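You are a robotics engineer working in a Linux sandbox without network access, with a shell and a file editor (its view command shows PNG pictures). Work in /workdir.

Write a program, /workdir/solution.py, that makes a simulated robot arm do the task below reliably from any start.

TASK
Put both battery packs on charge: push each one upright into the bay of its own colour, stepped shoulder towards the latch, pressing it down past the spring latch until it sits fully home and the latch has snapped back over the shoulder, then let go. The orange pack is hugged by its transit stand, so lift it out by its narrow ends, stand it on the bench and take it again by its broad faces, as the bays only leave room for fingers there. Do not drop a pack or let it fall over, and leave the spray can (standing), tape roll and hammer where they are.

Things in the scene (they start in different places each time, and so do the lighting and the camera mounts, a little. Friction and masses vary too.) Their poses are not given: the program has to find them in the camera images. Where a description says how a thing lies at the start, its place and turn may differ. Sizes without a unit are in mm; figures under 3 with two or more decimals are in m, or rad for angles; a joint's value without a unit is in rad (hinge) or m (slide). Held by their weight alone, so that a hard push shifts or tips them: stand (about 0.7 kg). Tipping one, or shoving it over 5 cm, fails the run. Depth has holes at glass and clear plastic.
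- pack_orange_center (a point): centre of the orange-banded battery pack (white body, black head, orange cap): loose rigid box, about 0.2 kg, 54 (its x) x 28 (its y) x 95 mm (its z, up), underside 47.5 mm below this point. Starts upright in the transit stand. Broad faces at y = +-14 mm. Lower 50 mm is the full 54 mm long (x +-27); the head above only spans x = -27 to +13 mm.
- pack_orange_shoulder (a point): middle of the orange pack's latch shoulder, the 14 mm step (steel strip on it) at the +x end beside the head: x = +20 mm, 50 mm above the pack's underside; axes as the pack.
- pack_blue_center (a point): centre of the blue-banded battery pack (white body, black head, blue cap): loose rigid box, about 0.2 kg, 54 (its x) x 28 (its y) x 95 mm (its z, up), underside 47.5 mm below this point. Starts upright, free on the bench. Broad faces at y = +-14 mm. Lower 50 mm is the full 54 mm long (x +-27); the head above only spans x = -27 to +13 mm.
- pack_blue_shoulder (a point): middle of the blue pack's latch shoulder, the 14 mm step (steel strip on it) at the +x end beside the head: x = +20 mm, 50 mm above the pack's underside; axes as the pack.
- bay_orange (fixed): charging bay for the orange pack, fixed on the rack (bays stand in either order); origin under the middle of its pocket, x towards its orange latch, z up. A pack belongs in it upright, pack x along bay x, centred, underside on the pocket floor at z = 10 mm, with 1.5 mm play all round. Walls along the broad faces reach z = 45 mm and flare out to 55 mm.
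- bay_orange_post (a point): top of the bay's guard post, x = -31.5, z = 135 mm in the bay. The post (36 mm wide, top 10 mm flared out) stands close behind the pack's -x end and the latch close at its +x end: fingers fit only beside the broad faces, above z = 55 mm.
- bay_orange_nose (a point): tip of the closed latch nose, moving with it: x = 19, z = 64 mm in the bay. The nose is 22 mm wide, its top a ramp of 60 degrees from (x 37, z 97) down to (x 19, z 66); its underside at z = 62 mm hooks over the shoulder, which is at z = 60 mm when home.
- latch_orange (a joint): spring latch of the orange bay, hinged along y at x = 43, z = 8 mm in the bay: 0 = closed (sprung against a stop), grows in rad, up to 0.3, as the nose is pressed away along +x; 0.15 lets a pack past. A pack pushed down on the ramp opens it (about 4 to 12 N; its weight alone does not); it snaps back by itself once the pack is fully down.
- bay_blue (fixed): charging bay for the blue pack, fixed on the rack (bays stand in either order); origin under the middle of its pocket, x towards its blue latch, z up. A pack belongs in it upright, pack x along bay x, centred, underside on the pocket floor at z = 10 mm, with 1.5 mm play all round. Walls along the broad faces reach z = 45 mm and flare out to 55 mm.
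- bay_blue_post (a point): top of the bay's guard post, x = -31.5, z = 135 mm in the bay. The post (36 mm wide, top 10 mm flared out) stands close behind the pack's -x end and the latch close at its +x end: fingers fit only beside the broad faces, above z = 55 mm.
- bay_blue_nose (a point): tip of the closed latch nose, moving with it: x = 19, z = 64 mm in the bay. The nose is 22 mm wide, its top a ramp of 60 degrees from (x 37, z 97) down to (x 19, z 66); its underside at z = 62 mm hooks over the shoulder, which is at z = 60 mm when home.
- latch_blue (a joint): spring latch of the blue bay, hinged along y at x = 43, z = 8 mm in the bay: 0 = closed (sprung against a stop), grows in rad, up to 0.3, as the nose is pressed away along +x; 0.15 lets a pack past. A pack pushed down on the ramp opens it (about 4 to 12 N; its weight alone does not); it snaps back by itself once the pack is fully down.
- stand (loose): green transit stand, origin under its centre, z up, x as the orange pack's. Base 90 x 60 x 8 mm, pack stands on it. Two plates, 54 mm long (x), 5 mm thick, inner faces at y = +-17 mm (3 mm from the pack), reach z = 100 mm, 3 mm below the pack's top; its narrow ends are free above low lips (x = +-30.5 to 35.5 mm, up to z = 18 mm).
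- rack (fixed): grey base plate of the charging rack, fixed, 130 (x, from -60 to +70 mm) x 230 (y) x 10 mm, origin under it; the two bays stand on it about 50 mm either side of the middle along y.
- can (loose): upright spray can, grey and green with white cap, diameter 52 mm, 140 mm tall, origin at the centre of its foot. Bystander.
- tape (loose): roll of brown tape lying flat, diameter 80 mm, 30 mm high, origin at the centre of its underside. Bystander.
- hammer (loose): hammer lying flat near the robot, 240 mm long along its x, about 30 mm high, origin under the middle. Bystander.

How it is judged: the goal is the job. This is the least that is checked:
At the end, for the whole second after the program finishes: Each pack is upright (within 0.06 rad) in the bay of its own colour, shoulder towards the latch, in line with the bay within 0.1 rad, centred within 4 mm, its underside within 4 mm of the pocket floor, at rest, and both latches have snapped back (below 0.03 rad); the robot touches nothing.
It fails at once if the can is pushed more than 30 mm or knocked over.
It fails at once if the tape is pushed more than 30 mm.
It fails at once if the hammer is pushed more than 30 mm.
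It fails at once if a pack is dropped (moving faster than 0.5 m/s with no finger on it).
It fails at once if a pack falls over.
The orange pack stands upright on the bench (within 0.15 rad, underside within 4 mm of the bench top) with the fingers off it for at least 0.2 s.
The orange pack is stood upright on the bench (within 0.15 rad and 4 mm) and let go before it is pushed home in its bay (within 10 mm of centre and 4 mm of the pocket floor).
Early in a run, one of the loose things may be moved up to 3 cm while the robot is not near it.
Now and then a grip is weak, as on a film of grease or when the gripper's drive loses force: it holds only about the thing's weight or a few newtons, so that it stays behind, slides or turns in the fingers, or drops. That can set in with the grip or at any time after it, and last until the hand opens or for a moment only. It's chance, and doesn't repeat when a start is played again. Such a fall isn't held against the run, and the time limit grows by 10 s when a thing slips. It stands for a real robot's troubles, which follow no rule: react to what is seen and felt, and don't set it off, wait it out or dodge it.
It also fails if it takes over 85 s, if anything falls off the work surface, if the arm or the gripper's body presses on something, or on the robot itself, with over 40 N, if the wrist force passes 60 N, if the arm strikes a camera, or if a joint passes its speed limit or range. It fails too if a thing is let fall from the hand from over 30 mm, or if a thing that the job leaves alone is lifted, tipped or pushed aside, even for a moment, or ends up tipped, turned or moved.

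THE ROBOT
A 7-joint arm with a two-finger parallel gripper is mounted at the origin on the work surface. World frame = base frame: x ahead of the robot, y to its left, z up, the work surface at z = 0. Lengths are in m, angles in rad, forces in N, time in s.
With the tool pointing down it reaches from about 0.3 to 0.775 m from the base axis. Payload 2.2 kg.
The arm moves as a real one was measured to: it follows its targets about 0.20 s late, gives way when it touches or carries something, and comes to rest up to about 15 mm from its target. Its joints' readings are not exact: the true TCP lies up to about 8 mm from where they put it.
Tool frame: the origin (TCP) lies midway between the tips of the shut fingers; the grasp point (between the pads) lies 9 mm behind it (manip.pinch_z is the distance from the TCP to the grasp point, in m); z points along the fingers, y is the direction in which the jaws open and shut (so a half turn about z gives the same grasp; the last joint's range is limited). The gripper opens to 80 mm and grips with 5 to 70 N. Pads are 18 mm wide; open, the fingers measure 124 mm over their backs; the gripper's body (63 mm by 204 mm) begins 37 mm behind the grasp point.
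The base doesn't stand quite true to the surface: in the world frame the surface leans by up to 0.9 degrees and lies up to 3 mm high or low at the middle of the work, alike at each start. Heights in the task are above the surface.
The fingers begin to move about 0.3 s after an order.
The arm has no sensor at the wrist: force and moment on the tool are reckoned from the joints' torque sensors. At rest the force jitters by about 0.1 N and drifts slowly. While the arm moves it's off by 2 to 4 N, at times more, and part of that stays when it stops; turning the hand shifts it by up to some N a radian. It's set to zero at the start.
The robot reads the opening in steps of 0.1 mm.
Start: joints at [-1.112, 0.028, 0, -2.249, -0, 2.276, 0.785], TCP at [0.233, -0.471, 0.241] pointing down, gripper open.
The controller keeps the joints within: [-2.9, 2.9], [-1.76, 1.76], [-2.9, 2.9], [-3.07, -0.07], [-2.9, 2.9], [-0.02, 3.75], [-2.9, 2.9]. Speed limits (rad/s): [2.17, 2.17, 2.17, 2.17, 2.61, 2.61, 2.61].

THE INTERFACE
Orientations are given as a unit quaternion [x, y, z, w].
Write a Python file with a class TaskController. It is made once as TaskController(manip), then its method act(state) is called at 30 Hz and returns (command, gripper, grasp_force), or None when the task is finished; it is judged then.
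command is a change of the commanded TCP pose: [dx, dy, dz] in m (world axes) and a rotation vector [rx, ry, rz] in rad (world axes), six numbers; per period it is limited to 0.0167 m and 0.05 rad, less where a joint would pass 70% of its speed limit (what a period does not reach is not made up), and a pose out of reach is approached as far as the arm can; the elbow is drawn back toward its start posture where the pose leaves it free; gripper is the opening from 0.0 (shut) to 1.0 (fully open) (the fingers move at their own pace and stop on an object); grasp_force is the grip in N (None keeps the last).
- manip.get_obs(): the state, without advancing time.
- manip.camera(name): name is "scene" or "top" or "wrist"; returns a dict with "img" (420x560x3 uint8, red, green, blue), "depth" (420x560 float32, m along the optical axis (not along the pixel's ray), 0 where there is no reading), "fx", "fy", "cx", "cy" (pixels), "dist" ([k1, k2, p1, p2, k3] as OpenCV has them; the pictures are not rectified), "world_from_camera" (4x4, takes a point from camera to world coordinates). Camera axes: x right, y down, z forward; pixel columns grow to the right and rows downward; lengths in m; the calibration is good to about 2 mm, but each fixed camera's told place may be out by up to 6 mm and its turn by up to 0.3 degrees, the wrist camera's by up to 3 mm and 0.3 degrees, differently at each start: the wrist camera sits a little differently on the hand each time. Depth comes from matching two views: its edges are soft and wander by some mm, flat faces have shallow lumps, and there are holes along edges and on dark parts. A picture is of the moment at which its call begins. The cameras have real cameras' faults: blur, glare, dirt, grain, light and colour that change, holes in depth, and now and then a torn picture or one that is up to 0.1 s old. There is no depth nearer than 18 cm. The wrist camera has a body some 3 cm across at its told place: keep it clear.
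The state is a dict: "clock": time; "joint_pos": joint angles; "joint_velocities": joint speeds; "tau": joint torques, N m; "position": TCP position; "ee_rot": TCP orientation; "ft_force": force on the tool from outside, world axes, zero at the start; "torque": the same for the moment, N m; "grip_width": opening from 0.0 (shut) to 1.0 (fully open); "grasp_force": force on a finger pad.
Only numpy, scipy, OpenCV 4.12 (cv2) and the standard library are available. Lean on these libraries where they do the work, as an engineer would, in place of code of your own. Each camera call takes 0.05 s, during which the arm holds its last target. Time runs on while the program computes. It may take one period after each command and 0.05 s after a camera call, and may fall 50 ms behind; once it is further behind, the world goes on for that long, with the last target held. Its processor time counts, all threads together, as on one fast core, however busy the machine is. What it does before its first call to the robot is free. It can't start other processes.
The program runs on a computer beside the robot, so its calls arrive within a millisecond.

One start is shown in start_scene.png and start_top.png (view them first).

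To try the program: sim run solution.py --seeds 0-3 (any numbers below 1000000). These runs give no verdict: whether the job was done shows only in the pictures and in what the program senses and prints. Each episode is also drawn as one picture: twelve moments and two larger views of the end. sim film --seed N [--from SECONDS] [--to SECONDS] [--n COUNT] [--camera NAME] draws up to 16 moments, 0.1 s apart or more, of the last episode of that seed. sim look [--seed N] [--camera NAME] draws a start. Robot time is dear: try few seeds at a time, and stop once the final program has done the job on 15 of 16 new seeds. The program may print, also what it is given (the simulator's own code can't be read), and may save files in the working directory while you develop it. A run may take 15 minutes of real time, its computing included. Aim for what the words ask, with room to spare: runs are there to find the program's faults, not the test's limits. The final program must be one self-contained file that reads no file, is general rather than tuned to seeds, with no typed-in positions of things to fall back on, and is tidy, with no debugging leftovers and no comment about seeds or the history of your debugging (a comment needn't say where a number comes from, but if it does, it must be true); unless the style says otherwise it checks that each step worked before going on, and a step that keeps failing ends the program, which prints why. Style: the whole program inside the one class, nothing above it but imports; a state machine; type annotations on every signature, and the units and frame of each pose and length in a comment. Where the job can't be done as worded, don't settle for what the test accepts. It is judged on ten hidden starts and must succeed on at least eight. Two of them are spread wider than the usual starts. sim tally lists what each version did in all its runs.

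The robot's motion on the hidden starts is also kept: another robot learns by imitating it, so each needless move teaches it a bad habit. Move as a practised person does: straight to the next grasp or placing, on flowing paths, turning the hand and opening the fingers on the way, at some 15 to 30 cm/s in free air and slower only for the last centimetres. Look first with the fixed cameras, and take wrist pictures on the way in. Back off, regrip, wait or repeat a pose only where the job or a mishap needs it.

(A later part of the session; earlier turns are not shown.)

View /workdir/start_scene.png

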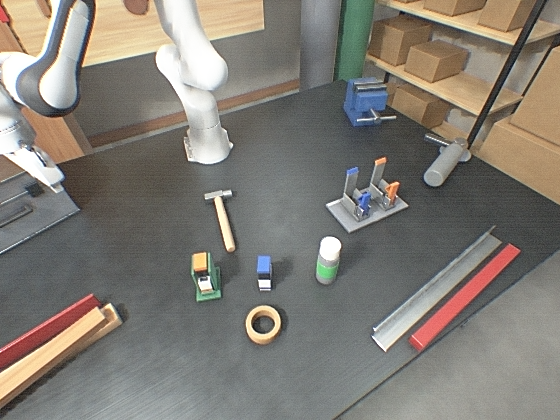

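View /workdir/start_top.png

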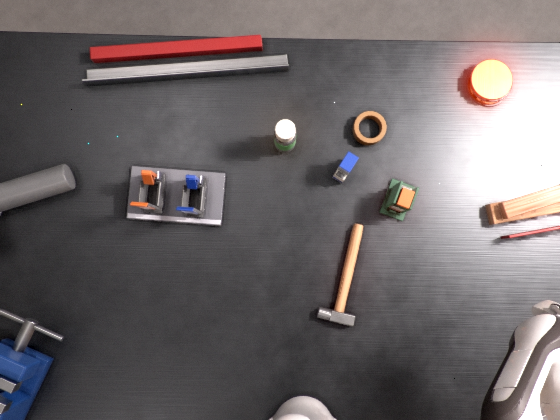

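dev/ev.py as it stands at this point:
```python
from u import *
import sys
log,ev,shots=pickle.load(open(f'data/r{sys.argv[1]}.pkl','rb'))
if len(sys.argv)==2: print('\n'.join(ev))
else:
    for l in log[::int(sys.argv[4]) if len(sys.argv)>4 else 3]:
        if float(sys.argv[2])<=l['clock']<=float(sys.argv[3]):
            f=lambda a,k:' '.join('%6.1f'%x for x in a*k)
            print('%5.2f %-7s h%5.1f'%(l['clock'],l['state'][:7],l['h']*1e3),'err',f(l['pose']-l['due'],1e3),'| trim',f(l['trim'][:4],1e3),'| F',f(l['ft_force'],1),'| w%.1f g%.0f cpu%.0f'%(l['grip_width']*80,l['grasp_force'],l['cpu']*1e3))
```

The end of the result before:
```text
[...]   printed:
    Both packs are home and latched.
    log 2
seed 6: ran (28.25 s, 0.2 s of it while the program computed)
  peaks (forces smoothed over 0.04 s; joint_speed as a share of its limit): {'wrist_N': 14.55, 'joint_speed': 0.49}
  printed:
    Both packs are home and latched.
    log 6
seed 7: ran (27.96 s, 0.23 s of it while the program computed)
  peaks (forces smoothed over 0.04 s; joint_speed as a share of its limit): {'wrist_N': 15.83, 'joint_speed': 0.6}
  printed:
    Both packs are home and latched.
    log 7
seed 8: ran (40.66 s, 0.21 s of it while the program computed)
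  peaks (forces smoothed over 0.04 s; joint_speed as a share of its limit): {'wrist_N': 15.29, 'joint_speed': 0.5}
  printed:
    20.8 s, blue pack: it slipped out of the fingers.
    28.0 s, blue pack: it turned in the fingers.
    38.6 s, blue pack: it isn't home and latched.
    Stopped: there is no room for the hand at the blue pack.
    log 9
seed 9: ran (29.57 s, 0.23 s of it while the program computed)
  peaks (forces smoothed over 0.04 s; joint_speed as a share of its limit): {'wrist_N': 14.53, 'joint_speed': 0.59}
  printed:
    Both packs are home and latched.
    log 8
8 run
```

```bash
cd /workdir; python3 dev/ev.py 9 | tail -62; python3 dev/ev.py 9 19.5 21.5 3;  python3 dev/ev.py 9 25 41 5; sim tally | tail -4; ls pics
```

```bash
cd /workdir; sim film --seed 8 --from 25 --to 40 --n 16 --camera wrist
```

```text
3.38 grip #7 track can [ 6.4780e-01  9.0000e-04 -1.6474e+00] 0.1168 lvl 0.0011 h 0.0855
3.41 grip #7 track blue [ 0.5152 -0.074  -0.206 ] 0.1842 lvl 0.0017 h 0.0846
3.88 stand_down spot [0.495  0.095  0.1013]
3.88 stand_down -> orange False [ 0.075  -1.5708  0.    ]
7.86 regrip -> orange True [0.075 0.    0.   ]
9.62 grip -> orange True [0.075 0.    0.   ]
10.36 carry -> orange True [0.075 0.    0.   ]
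11.82 carry #9 track bay_orange [0.5351 0.3687 0.1873] 0.0657 lvl 0.0056 h 0.2649
11.82 carry      shift [ 2.281  -2.0579  0.    ]
11.97 carry #10 track bay_orange [0.5355 0.3699 0.1771] 0.0607 lvl 0.0058 h 0.259
11.97 carry      shift [ 2.2254 -2.1039  0.    ]
12.12 carry #11 track bay_orange [0.5361 0.3699 0.1817] 0.0576 lvl 0.0058 h 0.2543
12.12 carry      shift [ 2.2532 -2.0809  0.    ]
12.28 carry #12 track bay_orange [0.5366 0.3699 0.1901] 0.0864 lvl 0.0058 h 0.2465
12.28 carry      shift [ 2.2532 -2.0809  0.    ]
13.12 push -> orange True [0.075 0.    0.   ]
15.03 release -> orange True [0.075 0.    0.   ]
15.57 release #13 track can [ 0.6488 -0.     -1.9157] 0.098 lvl 0.0008 h 0.0944
15.61 release #13 track blue [ 0.5136 -0.0745 -0.1702] 0.1549 lvl 0.0014 h 0.0944
16.27 release #14 home True [0.536  0.37   0.1992] 0.0396 0.1491 0.1154
16.27 choose -> blue True [0.075 0.    0.   ]
16.36 reach -> blue True [0.075 0.    0.   ]
18.12 reach #15 track blue [ 0.522  -0.0732 -0.2377] 0.0248 lvl 0.0076 h 0.2349
18.27 reach #16 track blue [ 0.5213 -0.0736 -0.2064] 0.0254 lvl 0.0074 h 0.2349
18.43 reach #17 track blue [ 0.5205 -0.0738 -0.2134] 0.0289 lvl 0.0072 h 0.2334
18.57 reach #18 track blue [ 0.5199 -0.0738 -0.2156] 0.0368 lvl 0.007 h 0.226
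19.69 grip -> blue True [0.075 0.    0.   ]
20.29 carry -> blue True [0.075 0.    0.   ]
20.82 search -> blue True [0.075 0.    0.   ]
21.82 choose -> blue True [0.075  3.1416 0.    ]
21.91 reach #20 track blue [ 0.5058 -0.0709  2.9214] 0.0406 lvl 0.0064 h 0.2256
21.91 reach -> blue True [0.075  3.1416 0.    ]
22.06 reach #21 track blue [ 0.5067 -0.071   2.9223] 0.0388 lvl 0.0065 h 0.2321
22.21 reach #22 track blue [ 0.5061 -0.0709  2.9101] 0.042 lvl 0.0066 h 0.2295
23.29 grip -> blue True [0.075  3.1416 0.    ]
24.06 carry -> blue True [0.075  3.1416 0.    ]
27.73 carry #23 track bay_blue [0.5508 0.2687 0.1985] 0.0656 lvl 0.006 h 0.2642
27.73 carry      shift [10.8596 -2.1701  0.    ]
27.88 carry #24 track bay_blue [0.5512 0.2688 0.1964] 0.0697 lvl 0.006 h 0.2604
27.88 carry      shift [10.9303 -2.2222  0.    ]
28.02 carry #25 track bay_blue [0.5506 0.2695 0.2008] 0.099 lvl 0.006 h 0.2592
28.02 carry      shift [10.8949 -2.1962  0.    ]
28.02 stand_down spot [0.45   0.12   0.2008]
28.02 stand_down -> blue True [0.075  3.1416 0.    ]
31.16 regrip -> blue True [0.075  3.1416 0.    ]
31.46 grip -> blue True [0.075  3.1416 0.    ]
32.52 carry -> blue True [0.075  3.1416 0.    ]
33.66 carry #27 track bay_blue [0.55   0.2705 0.1733] 0.0507 lvl 0.0072 h 0.2627
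33.66 carry      shift [-6.7413  0.3789  0.    ]
33.81 carry #28 track bay_blue [0.5506 0.2715 0.213 ] 0.0486 lvl 0.007 h 0.2707
33.81 carry      shift [-5.5556  0.4469  0.    ]
33.96 carry #29 track bay_blue [0.5506 0.2699 0.1519] 0.0454 lvl 0.0066 h 0.2633
33.96 carry      shift [-6.1485  0.4129  0.    ]
34.11 carry #30 track bay_blue [0.5511 0.2709 0.1938] 0.0422 lvl 0.0063 h 0.2462
34.11 carry      shift [-7.598   1.4624  0.    ]
35.12 push -> blue True [0.075  3.1416 0.    ]
37.12 release -> blue True [0.075  3.1416 0.    ]
38.39 release #31 home False [0.5508 0.2708 0.1951] 0.1719 0.1638 0.1153
38.48 release #32 home False [0.551  0.2708 0.1935] 0.1937 0.1914 0.1152
38.56 release #33 home False [0.5508 0.2707 0.1897] 0.1411 0.137 0.1151
38.64 search -> blue True [0.075  3.1416 0.    ]
39.31 failed -> blue True [0.075  3.1416 0.    ]
19.56 reach   h 92.5 err   -0.4   -0.3    1.5    2.5   -0.4    0.3 | trim    6.7    1.2    2.7  -21.6 | F    5.6    1.1    0.7 | w52.0 g0 cpu0
19.66 reach   h 87.1 err   -0.1   -0.2    2.2    1.6   -0.5    0.3 | trim    6.8    1.3    2.4  -22.8 | F    4.9    2.0    1.1 | w52.0 g0 cpu2
19.76 grip    h 82.0 err   -0.0   -0.1    1.6    0.9    0.1    0.0 | trim    6.8    1.4    1.8  -23.5 | F    4.8    1.4    0.6 | w52.0 g0 cpu0
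19.86 grip    h 78.3 err    0.1    0.0    0.8    0.2    0.7    0.2 | trim    6.7    1.4    1.4  -23.7 | F    4.3    1.4    0.0 | w52.0 g0 cpu0
19.96 grip    h 76.5 err    0.4    0.1    0.4   -0.6    0.6    0.8 | trim    6.6    1.3    1.1  -23.5 | F    4.0    1.5    0.5 | w52.0 g0 cpu1
20.06 grip    h 76.0 err    0.5    0.1    0.3   -1.1    0.1    1.5 | trim    6.3    1.2    0.9  -23.0 | F    3.5    1.5    0.1 | w48.6 g0 cpu0
20.16 grip    h 75.9 err    0.6    0.2    0.4   -1.6   -0.2    2.2 | trim    5.9    1.1    0.7  -22.1 | F    3.5    1.4    0.4 | w39.7 g0 cpu2
20.26 grip    h 75.9 err    0.5    0.2    0.4   -1.9   -0.1    2.6 | trim    5.6    1.0    0.5  -21.0 | F    3.7    1.3    0.2 | w29.8 g0 cpu1
20.36 carry   h 75.9 err    0.6    0.2    0.4   -2.4   -0.2    3.0 | trim    5.3    0.9    0.3  -19.7 | F    3.0    1.1    2.1 | w27.5 g60 cpu6
20.46 carry   h 75.9 err    0.6    0.1   -0.0   -2.9   -0.1    3.3 | trim    4.9    0.8    0.2  -18.1 | F    2.9    1.0    2.5 | w27.5 g60 cpu5
20.56 carry   h 76.1 err    0.5    0.2   -1.9   -2.9    0.8    2.9 | trim    4.6    0.7    0.3  -16.3 | F    3.7    0.7   -1.3 | w27.7 g12 cpu5
20.66 carry   h 79.6 err    0.5    0.3   -7.5   -2.0    4.0    1.4 | trim    4.3    0.6    0.6  -14.9 | F    3.1    1.4   -3.4 | w27.7 g11 cpu4
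20.76 carry   h 91.4 err    1.4    0.5   -9.3   -0.8    5.0    0.8 | trim    3.7    0.3    0.8  -14.2 | F    3.9    0.9   -3.7 | w27.6 g11 cpu4
20.86 search  h112.5 err    4.1    0.8  -11.3   -0.4    4.6    2.2 | trim    3.3    0.2    0.9  -14.1 | F    4.4    1.0   -1.5 | w11.1 g0 cpu0
20.96 search  h137.9 err    4.5    0.9   -0.8   -1.1   -1.4    4.6 | trim    1.6   -0.1    1.0  -13.8 | F    5.3    1.1    3.0 | w1.4 g0 cpu2
21.06 search  h143.6 err    1.9    0.3    9.6   -1.2   -6.4    4.1 | trim   -0.2   -0.4    0.7  -13.1 | F    5.3    0.1    3.4 | w0.4 g0 cpu2
21.16 search  h130.1 err   -2.6   -0.1    4.7   -1.5    6.4    0.4 | trim    0.5   -0.4    0.6  -12.2 | F    5.3   -1.0   -0.0 | w1.5 g0 cpu0
21.26 search  h119.9 err   -4.2    0.0    4.7   -0.9   13.2   -1.3 | trim    2.8   -0.4    0.3  -11.6 | F    5.4   -0.9   -2.5 | w9.7 g0 cpu1
21.36 search  h121.8 err   -1.4    0.0   -4.0   -0.0    5.1   -0.4 | trim    4.3   -0.4    0.2  -11.4 | F    5.4   -0.4   -3.0 | w19.3 g0 cpu3
21.46 search  h134.2 err    1.7    0.1   -9.2    0.7   -1.7    0.4 | trim    3.8   -0.5    0.4  -11.7 | F    5.5    0.5   -3.2 | w29.3 g0 cpu0
25.02 carry   h222.1 err    0.3    1.1   -1.4   -5.4   -1.5    3.8 | trim   -1.7    1.0    1.3   -2.2 | F    7.7    1.1   -1.4 | w27.5 g60 cpu2
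25.19 carry   h251.0 err   -2.3    0.4    0.2   -8.3   -3.5    2.8 | trim   -1.1    0.6    1.3   -0.5 | F    6.3    0.3   -1.2 | w27.5 g60 cpu2
25.36 carry   h257.9 err   -3.7   -0.2   -1.5   -8.3   -1.7    1.2 | trim    0.1    0.6    1.8    0.4 | F    7.4   -1.2   -2.5 | w27.5 g60 cpu1
25.52 carry   h257.5 err   -4.7    0.6   -1.3   -0.4    0.3   -0.1 | trim    1.3    0.6    3.4    1.1 | F    7.2    1.8   -2.5 | w27.5 g60 cpu0
25.69 carry   h258.4 err   -5.4    0.1   -0.8   -4.6    0.2   -1.7 | trim    2.4    0.5    4.4    1.3 | F    8.0    0.4   -2.2 | w27.5 g60 cpu2
25.86 carry   h260.3 err   -5.2   -0.4   -0.0   -2.9    1.0   -3.1 | trim    3.2    0.4    4.6    1.2 | F    8.7    2.0   -2.9 | w27.5 g60 cpu0
26.02 carry   h261.5 err   -4.6   -0.4    0.2    6.9    2.5   -3.1 | trim    4.0    0.5    4.4    1.2 | F    8.3    1.8   -1.7 | w27.5 g60 cpu1
26.19 carry   h261.8 err   -4.3   -1.3    0.1   -1.0    2.5   -0.8 | trim    4.5    0.7    4.3    1.1 | F   10.1    4.1   -2.7 | w27.5 g60 cpu0
26.36 carry   h261.9 err   -3.9   -1.4   -0.0   -1.1    2.0    0.9 | trim    5.0    0.8    4.3    0.9 | F   13.2    5.3   -1.6 | w27.5 g60 cpu2
26.52 carry   h262.2 err   -3.3   -0.6    0.0    7.9    1.5    1.9 | trim    5.4    0.9    4.3    0.9 | F   10.1    7.4   -2.6 | w27.5 g60 cpu0
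26.69 carry   h262.7 err   -3.1   -1.2    0.1   -1.7    0.0    2.7 | trim    5.8    1.0    4.2    0.8 | F    8.5    7.7   -2.5 | w27.5 g60 cpu1
26.86 carry   h263.1 err   -2.9   -0.8    0.1   -3.3   -2.5    2.9 | trim    6.1    1.1    4.1    0.7 | F    8.6   10.5   -2.9 | w27.5 g60 cpu0
27.02 carry   h263.4 err   -2.8    0.7    0.1    3.0   -5.4    1.8 | trim    6.4    1.1    4.1    0.8 | F    6.7    9.7   -2.5 | w27.5 g60 cpu0
27.19 carry   h263.7 err   -2.9    0.8    0.1   -8.7   -8.7   -0.6 | trim    6.8    1.0    4.0    1.0 | F    6.9   12.0   -2.7 | w27.5 g60 cpu2
27.36 carry   h263.9 err   -2.8    1.0    0.0  -10.3   -6.6   -2.2 | trim    7.2    0.8    3.9    1.3 | F    6.9   11.5   -1.7 | w27.5 g60 cpu0
27.52 carry   h264.1 err   -2.3    1.3   -0.0   -3.7   -2.9   -2.0 | trim    7.6    0.7    4.0    1.8 | F    6.1   11.6   -2.0 | w27.5 g60 cpu3
27.69 carry   h264.2 err   -2.1    0.2   -0.1  -10.9   -1.5   -1.9 | trim    8.0    0.6    4.0    2.4 | F    4.0   12.0   -2.4 | w27.5 g60 cpu2
27.96 carry   h260.1 err   -0.9   -0.8   -0.1  -13.5    0.4   -0.8 | trim    8.6    0.7    4.2    4.7 | F    1.1   11.7   -1.4 | w27.5 g60 cpu2
28.18 stand_d h254.4 err   -0.2   -1.0   -0.5   -7.4    0.9   -0.8 | trim    8.8    1.2    4.3    6.2 | F    0.0   10.9   -1.7 | w27.5 g60 cpu0
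28.34 stand_d h247.2 err   -0.7   -1.0   -1.6  -11.3   -5.5    1.4 | trim    9.1    1.8    4.9    8.5 | F    0.0   11.9   -2.3 | w27.5 g60 cpu2
28.51 stand_d h247.4 err    6.3    2.9   -1.8   -3.0   -5.1    4.8 | trim    8.8    1.6    6.5    9.9 | F    0.4   12.7   -2.3 | w27.5 g60 cpu1
28.68 stand_d h245.7 err   18.1    5.2   -3.1   -0.8   -1.4    6.5 | trim    8.3    1.4    9.0   10.8 | F    0.7   13.7   -1.9 | w27.5 g60 cpu91
28.89 stand_d h248.4 err   22.4    3.2    0.4    1.1   -2.1    3.5 | trim    7.2    1.2   11.1   10.5 | F    0.2   11.4   -1.7 | w27.5 g60 cpu2
29.06 stand_d h241.7 err   17.3   -1.2    2.6    1.1    3.0    1.4 | trim    5.8    1.2   10.8    9.1 | F    0.1    9.7   -1.4 | w27.5 g60 cpu0
29.23 stand_d h213.5 err    7.7   -1.3    5.0    0.9    5.1    1.1 | trim    2.8    1.6   10.6    8.3 | F   -0.9    9.1   -1.4 | w27.5 g60 cpu0
29.39 stand_d h174.6 err   -0.7   -0.6    6.1    1.6    4.7   -1.5 | trim    1.4    2.1   10.5    7.0 | F    0.1    9.6   -2.8 | w27.5 g60 cpu0
29.56 stand_d h134.9 err   -2.0   -0.2    4.8    1.8    1.3   -4.6 | trim    3.2    2.5   10.5    5.2 | F   -0.6    9.5   -2.0 | w27.5 g60 cpu0
29.73 stand_d h104.1 err   -2.1    0.2    4.0    1.4   -1.0   -6.6 | trim    5.0    2.4   10.5    3.6 | F    0.0   11.2   -2.7 | w27.5 g60 cpu1
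29.89 stand_d h 89.0 err   -1.8   -0.1    3.0    2.5   -1.8   -5.6 | trim    7.0    2.4   10.5    2.0 | F   -1.0    9.5   -2.2 | w27.5 g60 cpu2
30.06 stand_d h 84.9 err    0.2   -0.0    5.2    4.2    1.4   -3.0 | trim    7.5    2.4   10.5   -2.0 | F   -1.0    9.3   -1.2 | w27.5 g60 cpu2
30.23 stand_d h 81.1 err    0.3    0.1    7.6    2.4    1.3   -1.5 | trim    7.2    2.4   10.5   -5.2 | F   -0.6    9.7   -0.8 | w27.5 g60 cpu0
30.39 stand_d h 77.4 err    0.5    0.2    8.3    1.4    1.6   -0.8 | trim    7.0    2.3   10.5   -6.9 | F   -0.6    9.9    3.2 | w27.5 g59 cpu0
30.56 stand_d h 77.6 err    0.7    0.3   10.4    0.6    1.8   -0.4 | trim    6.2    2.0   10.5   -7.8 | F   -0.1   10.0    1.1 | w27.5 g59 cpu2
30.73 stand_d h 77.6 err    0.9    0.4   10.6    0.6    2.6   -0.4 | trim    6.0    1.9   10.5   -8.0 | F    0.0   10.2    1.3 | w27.5 g59 cpu1
30.89 stand_d h 78.8 err    2.4    0.9    5.4    0.6    5.1   -0.2 | trim    6.0    1.9   10.5   -8.0 | F    0.0   10.0   -2.3 | w27.5 g60 cpu2
31.06 stand_d h 79.8 err    3.5    1.0    2.3    0.0    7.0    0.3 | trim    6.0    1.9   10.5   -8.0 | F   -0.2    9.9   -0.7 | w33.6 g0 cpu0
31.23 regrip  h 80.9 err    3.0    0.8    2.0    0.1    6.1    0.3 | trim    3.9    1.3    9.2   -8.0 | F   -0.4   10.0   -0.9 | w49.7 g0 cpu0
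31.39 regrip  h 80.9 err    3.6    1.1    1.6    0.2    4.3    0.4 | trim    1.9    0.7    7.7   -8.2 | F    0.1   10.1   -0.5 | w66.3 g0 cpu0
31.56 grip    h 77.3 err    3.6    0.8    0.1   -0.7   -1.9    0.8 | trim    0.1    0.3    7.0   -7.9 | F    1.1   10.4   -0.2 | w70.5 g0 cpu1
31.73 grip    h 74.5 err    2.3    0.5   -0.4   -0.8   -4.3    1.0 | trim   -1.9   -0.1    7.4   -7.1 | F    1.5   11.1   -0.2 | w55.2 g0 cpu0
31.89 grip    h 74.8 err    0.9    0.2    0.1   -0.5   -3.5    1.1 | trim   -3.2   -0.4    7.5   -6.5 | F    1.6   10.6   -0.6 | w52.1 g0 cpu0
32.06 grip    h 75.7 err    0.4    0.1    0.4   -0.3   -1.7    1.0 | trim   -3.7   -0.5    7.1   -6.1 | F    1.8   10.8   -0.7 | w52.0 g0 cpu0
32.23 grip    h 75.9 err    0.0   -0.0    0.4   -0.4   -0.8    0.9 | trim   -3.9   -0.6    6.7   -5.8 | F    1.4   10.7   -0.7 | w52.0 g0 cpu3
32.39 grip    h 75.6 err   -0.1   -0.1    0.2   -0.4   -0.4    0.9 | trim   -3.8   -0.5    6.5   -5.3 | F    1.4   10.7   -0.7 | w39.7 g0 cpu0
32.56 carry   h 75.5 err   -0.2   -0.0    0.2   -0.3   -0.0    0.9 | trim   -3.7   -0.5    6.3   -5.0 | F    1.1   10.4   -1.4 | w27.5 g60 cpu4
32.73 carry   h 75.6 err   -0.4   -0.1   -0.7   -0.4   -0.6    1.0 | trim   -3.5   -0.4    6.2   -4.6 | F    1.1   10.2   -2.9 | w27.5 g60 cpu4
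32.89 carry   h 81.7 err   -1.2   -0.6   -5.5   -0.5   -6.0    2.1 | trim   -2.3    0.0    6.7   -4.2 | F   -0.1    8.8   -5.3 | w27.5 g60 cpu5
33.06 carry   h108.2 err    0.1   -0.8   -8.0   -0.9   -4.6    4.2 | trim   -1.9    0.8    6.9   -3.5 | F   -0.8   11.4   -4.5 | w27.5 g60 cpu2
33.23 carry   h152.8 err    0.6   -1.9   -5.0   -1.3   -0.5    5.6 | trim   -2.4    1.5    7.0   -2.4 | F    0.2   10.3   -4.8 | w27.5 g60 cpu0
33.39 carry   h203.2 err   -1.2   -3.5    1.8    4.2    5.5    2.6 | trim   -2.4    1.9    7.0   -3.5 | F   -0.8    9.9   -2.3 | w27.5 g60 cpu3
33.56 carry   h245.4 err   -6.2   -4.1    8.4    6.6   10.2    0.5 | trim   -2.2    2.1    6.8   -9.9 | F   -1.0    9.2   -2.1 | w27.5 g60 cpu2
33.77 carry   h270.5 err  -14.0   -3.5    8.1    3.6    8.6   -1.7 | trim   -1.6    2.3    0.8  -16.6 | F   -0.1    9.6    0.0 | w27.5 g60 cpu3
34.04 carry   h254.6 err  -11.1   -1.7   -1.7   -0.6    2.6   -7.1 | trim   -0.2    2.5   -1.6  -18.1 | F    0.2   10.3   -2.0 | w27.5 g60 cpu3
34.26 carry   h228.7 err   -4.9   -0.1   -9.1   -3.3   -8.8   -5.5 | trim    3.8    2.6    0.8  -16.0 | F    0.1   11.3   -1.4 | w27.5 g60 cpu4
34.42 carry   h220.4 err   -0.9    0.4   -5.6    2.4   -8.9   -2.0 | trim    5.9    2.3    5.6  -14.4 | F   -1.1   11.5   -1.7 | w27.5 g60 cpu2
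34.59 carry   h223.9 err    0.8    0.4   -1.1   -3.8   -2.6   -1.7 | trim    5.7    2.0    8.1  -13.6 | F   -0.9   12.2   -1.5 | w27.5 g60 cpu0
34.76 carry   h224.7 err    0.7    0.3    1.5   -4.3   -3.2   -0.2 | trim    5.0    1.6    8.1   -8.2 | F   -0.4   11.9   -2.4 | w27.5 g60 cpu0
34.92 carry   h216.5 err    1.2    0.7    3.8   -2.0   -0.9    0.0 | trim    4.0    1.0    7.5   -5.6 | F    0.7   11.2   -1.1 | w27.5 g60 cpu2
35.09 carry   h198.4 err    0.6    0.4    2.4   -1.6   -1.8    0.5 | trim    3.1    0.5    7.0   -3.8 | F    0.8   11.1   -1.0 | w27.5 g60 cpu2
35.26 push    h181.4 err    0.2    0.1   -0.6   -1.2   -2.6    0.8 | trim    2.8    0.3    7.0   -2.5 | F    0.9   10.7   -1.9 | w27.5 g60 cpu0
35.42 push    h174.0 err    0.4    0.2   -0.7   -1.2   -0.9    0.5 | trim    2.5    0.2    7.0   -1.3 | F    0.1   10.7   -1.0 | w27.5 g60 cpu0
35.59 push    h170.3 err    0.3    0.2    2.1   -1.1    1.2    0.2 | trim    2.1    0.0    7.0   -0.1 | F    0.4   10.3   -0.8 | w27.5 g60 cpu2
35.76 push    h162.2 err   -0.8   -0.2    3.7   -0.8   -0.7    0.7 | trim    2.3    0.0    7.0    0.8 | F   -1.3   10.7    0.3 | w27.5 g60 cpu0
35.92 push    h150.8 err   -1.7   -0.2    4.2   -0.2   -2.4    1.0 | trim    3.6    0.2    7.0    1.2 | F   -1.3   11.1   -0.3 | w27.5 g60 cpu0
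36.09 push    h136.4 err   -1.9   -0.5    3.7   -1.0   -2.5    0.9 | trim    4.5    0.3    7.0    1.4 | F   -2.1   11.4    0.1 | w27.5 g60 cpu0
36.26 push    h121.3 err   -2.8   -1.0    1.6   -2.0   -5.9    1.6 | trim    4.5    0.3    7.0    1.4 | F   -2.8   11.4   -1.5 | w27.5 g60 cpu2
36.42 push    h108.2 err   -3.2   -1.1    0.5   -2.1   -6.6    1.6 | trim    4.5    0.3    7.0    1.4 | F   -1.9   11.0   -1.8 | w27.5 g60 cpu0
36.59 push    h 97.6 err   -3.4   -1.1    0.9   -1.8   -6.4    1.7 | trim    4.5    0.3    7.0    1.4 | F   -2.9   10.6   -2.4 | w27.5 g60 cpu0
36.76 push    h 93.4 err   -2.8   -0.6    4.9   -1.2   -2.2    1.3 | trim    4.5    0.3    7.0    1.4 | F   -3.5    9.1    3.7 | w27.5 g60 cpu2
36.92 push    h 93.2 err   -2.0   -0.3   11.8   -0.8    1.8    1.4 | trim    4.5    0.3    7.0    1.4 | F   -4.9    8.6    8.0 | w27.5 g60 cpu0
37.09 push    h 93.1 err   -1.8   -0.2   18.9   -0.3    3.4    2.0 | trim    4.5    0.3    7.0    1.4 | F   -6.6    7.8   11.5 | w27.5 g60 cpu2
37.26 release h 93.4 err   -1.4   -0.0   19.1    0.3    3.7    2.5 | trim    4.5    0.3    7.0    1.4 | F   -4.7    8.3    3.5 | w27.5 g60 cpu0
37.42 release h 93.4 err   -0.4    0.1    7.3    1.0    2.0    2.3 | trim    4.5    0.3    7.0    1.4 | F   -4.4    8.2    1.9 | w27.5 g60 cpu1
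37.59 release h 94.0 err    1.1    0.1    0.6    0.2    5.1    0.9 | trim    4.1    0.3    6.8    1.3 | F   -0.7    8.8    0.2 | w39.9 g0 cpu1
37.76 release h 94.3 err    0.9   -0.2   -0.3   -0.2    3.2    0.7 | trim    3.1    0.4    6.5    1.5 | F   -1.3    9.3   -0.5 | w51.3 g0 cpu0
37.92 release h102.6 err    0.6   -0.2   -1.3    0.1    0.5    2.1 | trim    2.5    0.6    6.7    1.5 | F   -0.9    9.6   -2.5 | w52.0 g0 cpu1
38.09 release h130.8 err    1.7    0.2   -2.1    0.2    1.1    3.6 | trim    1.3    0.6    6.8    1.3 | F    0.3   11.0   -1.3 | w52.0 g0 cpu1
38.26 release h173.4 err    2.0    0.1    2.5   -0.1    3.1    4.9 | trim   -0.5    0.4    6.8    1.3 | F    0.5   11.0   -0.7 | w52.0 g0 cpu0
38.48 release h225.3 err    0.1   -0.8    8.1   -0.9    3.6    4.9 | trim   -1.6    1.2    6.4    2.1 | F    0.4    9.8   -0.1 | w52.0 g0 cpu121
38.74 search  h246.0 err   -1.1   -0.6    2.4   -1.5   -0.1    1.1 | trim   -0.0    2.9    2.5    5.5 | F    1.1   10.5   -1.6 | w52.0 g0 cpu0
38.91 search  h246.2 err   -0.7   -0.4   -0.8   -0.8   -1.7    1.0 | trim    0.8    3.3    2.1    6.4 | F    1.0   10.5   -2.1 | w52.0 g0 cpu0
39.08 search  h257.5 err    0.3    0.2   -5.1   -0.7   -4.0    0.4 | trim    0.9    3.3    2.5    6.8 | F    1.1   11.2   -1.1 | w52.0 g0 cpu1
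39.24 search  h284.1 err    0.8    0.3   -2.3   -1.1    0.2    0.3 | trim    0.2    3.0    2.8    7.8 | F   -0.7   10.6   -2.2 | w52.0 g0 cpu0
version 6, dev/sysid2.py: 2 runs, on seeds 2-3; peak wrist force 2 N, highest fall 0 mm, largest shift of a thing to be left alone 0 mm
version 7, dev/logged.py: 1 runs, on seeds 1; peak wrist force 17 N, highest fall 0 mm, largest shift of a thing to be left alone 1 mm
version 8, dev/logged.py: 8 runs, on seeds 2-9; peak wrist force 25 N, highest fall 0 mm, largest shift of a thing to be left alone 2 mm
The program as it stands hasn't run.
all_scene.png
all_top.png
d.png
f.png
film_13_0.png
film_15_0.png
film_16_1.png
film_18_2.png
film_18_3.png
film_19_1.png
film_27_2.png
film_27_3.png
film_27_4.png
film_27_5.png
film_27_6.png
film_27_7.png
film_27_8.png
film_27_9.png
p.png
part_0_1.png
r.png
w.png
wd.png
```

```text
picture: /workdir/pics/part_1_8.png
```

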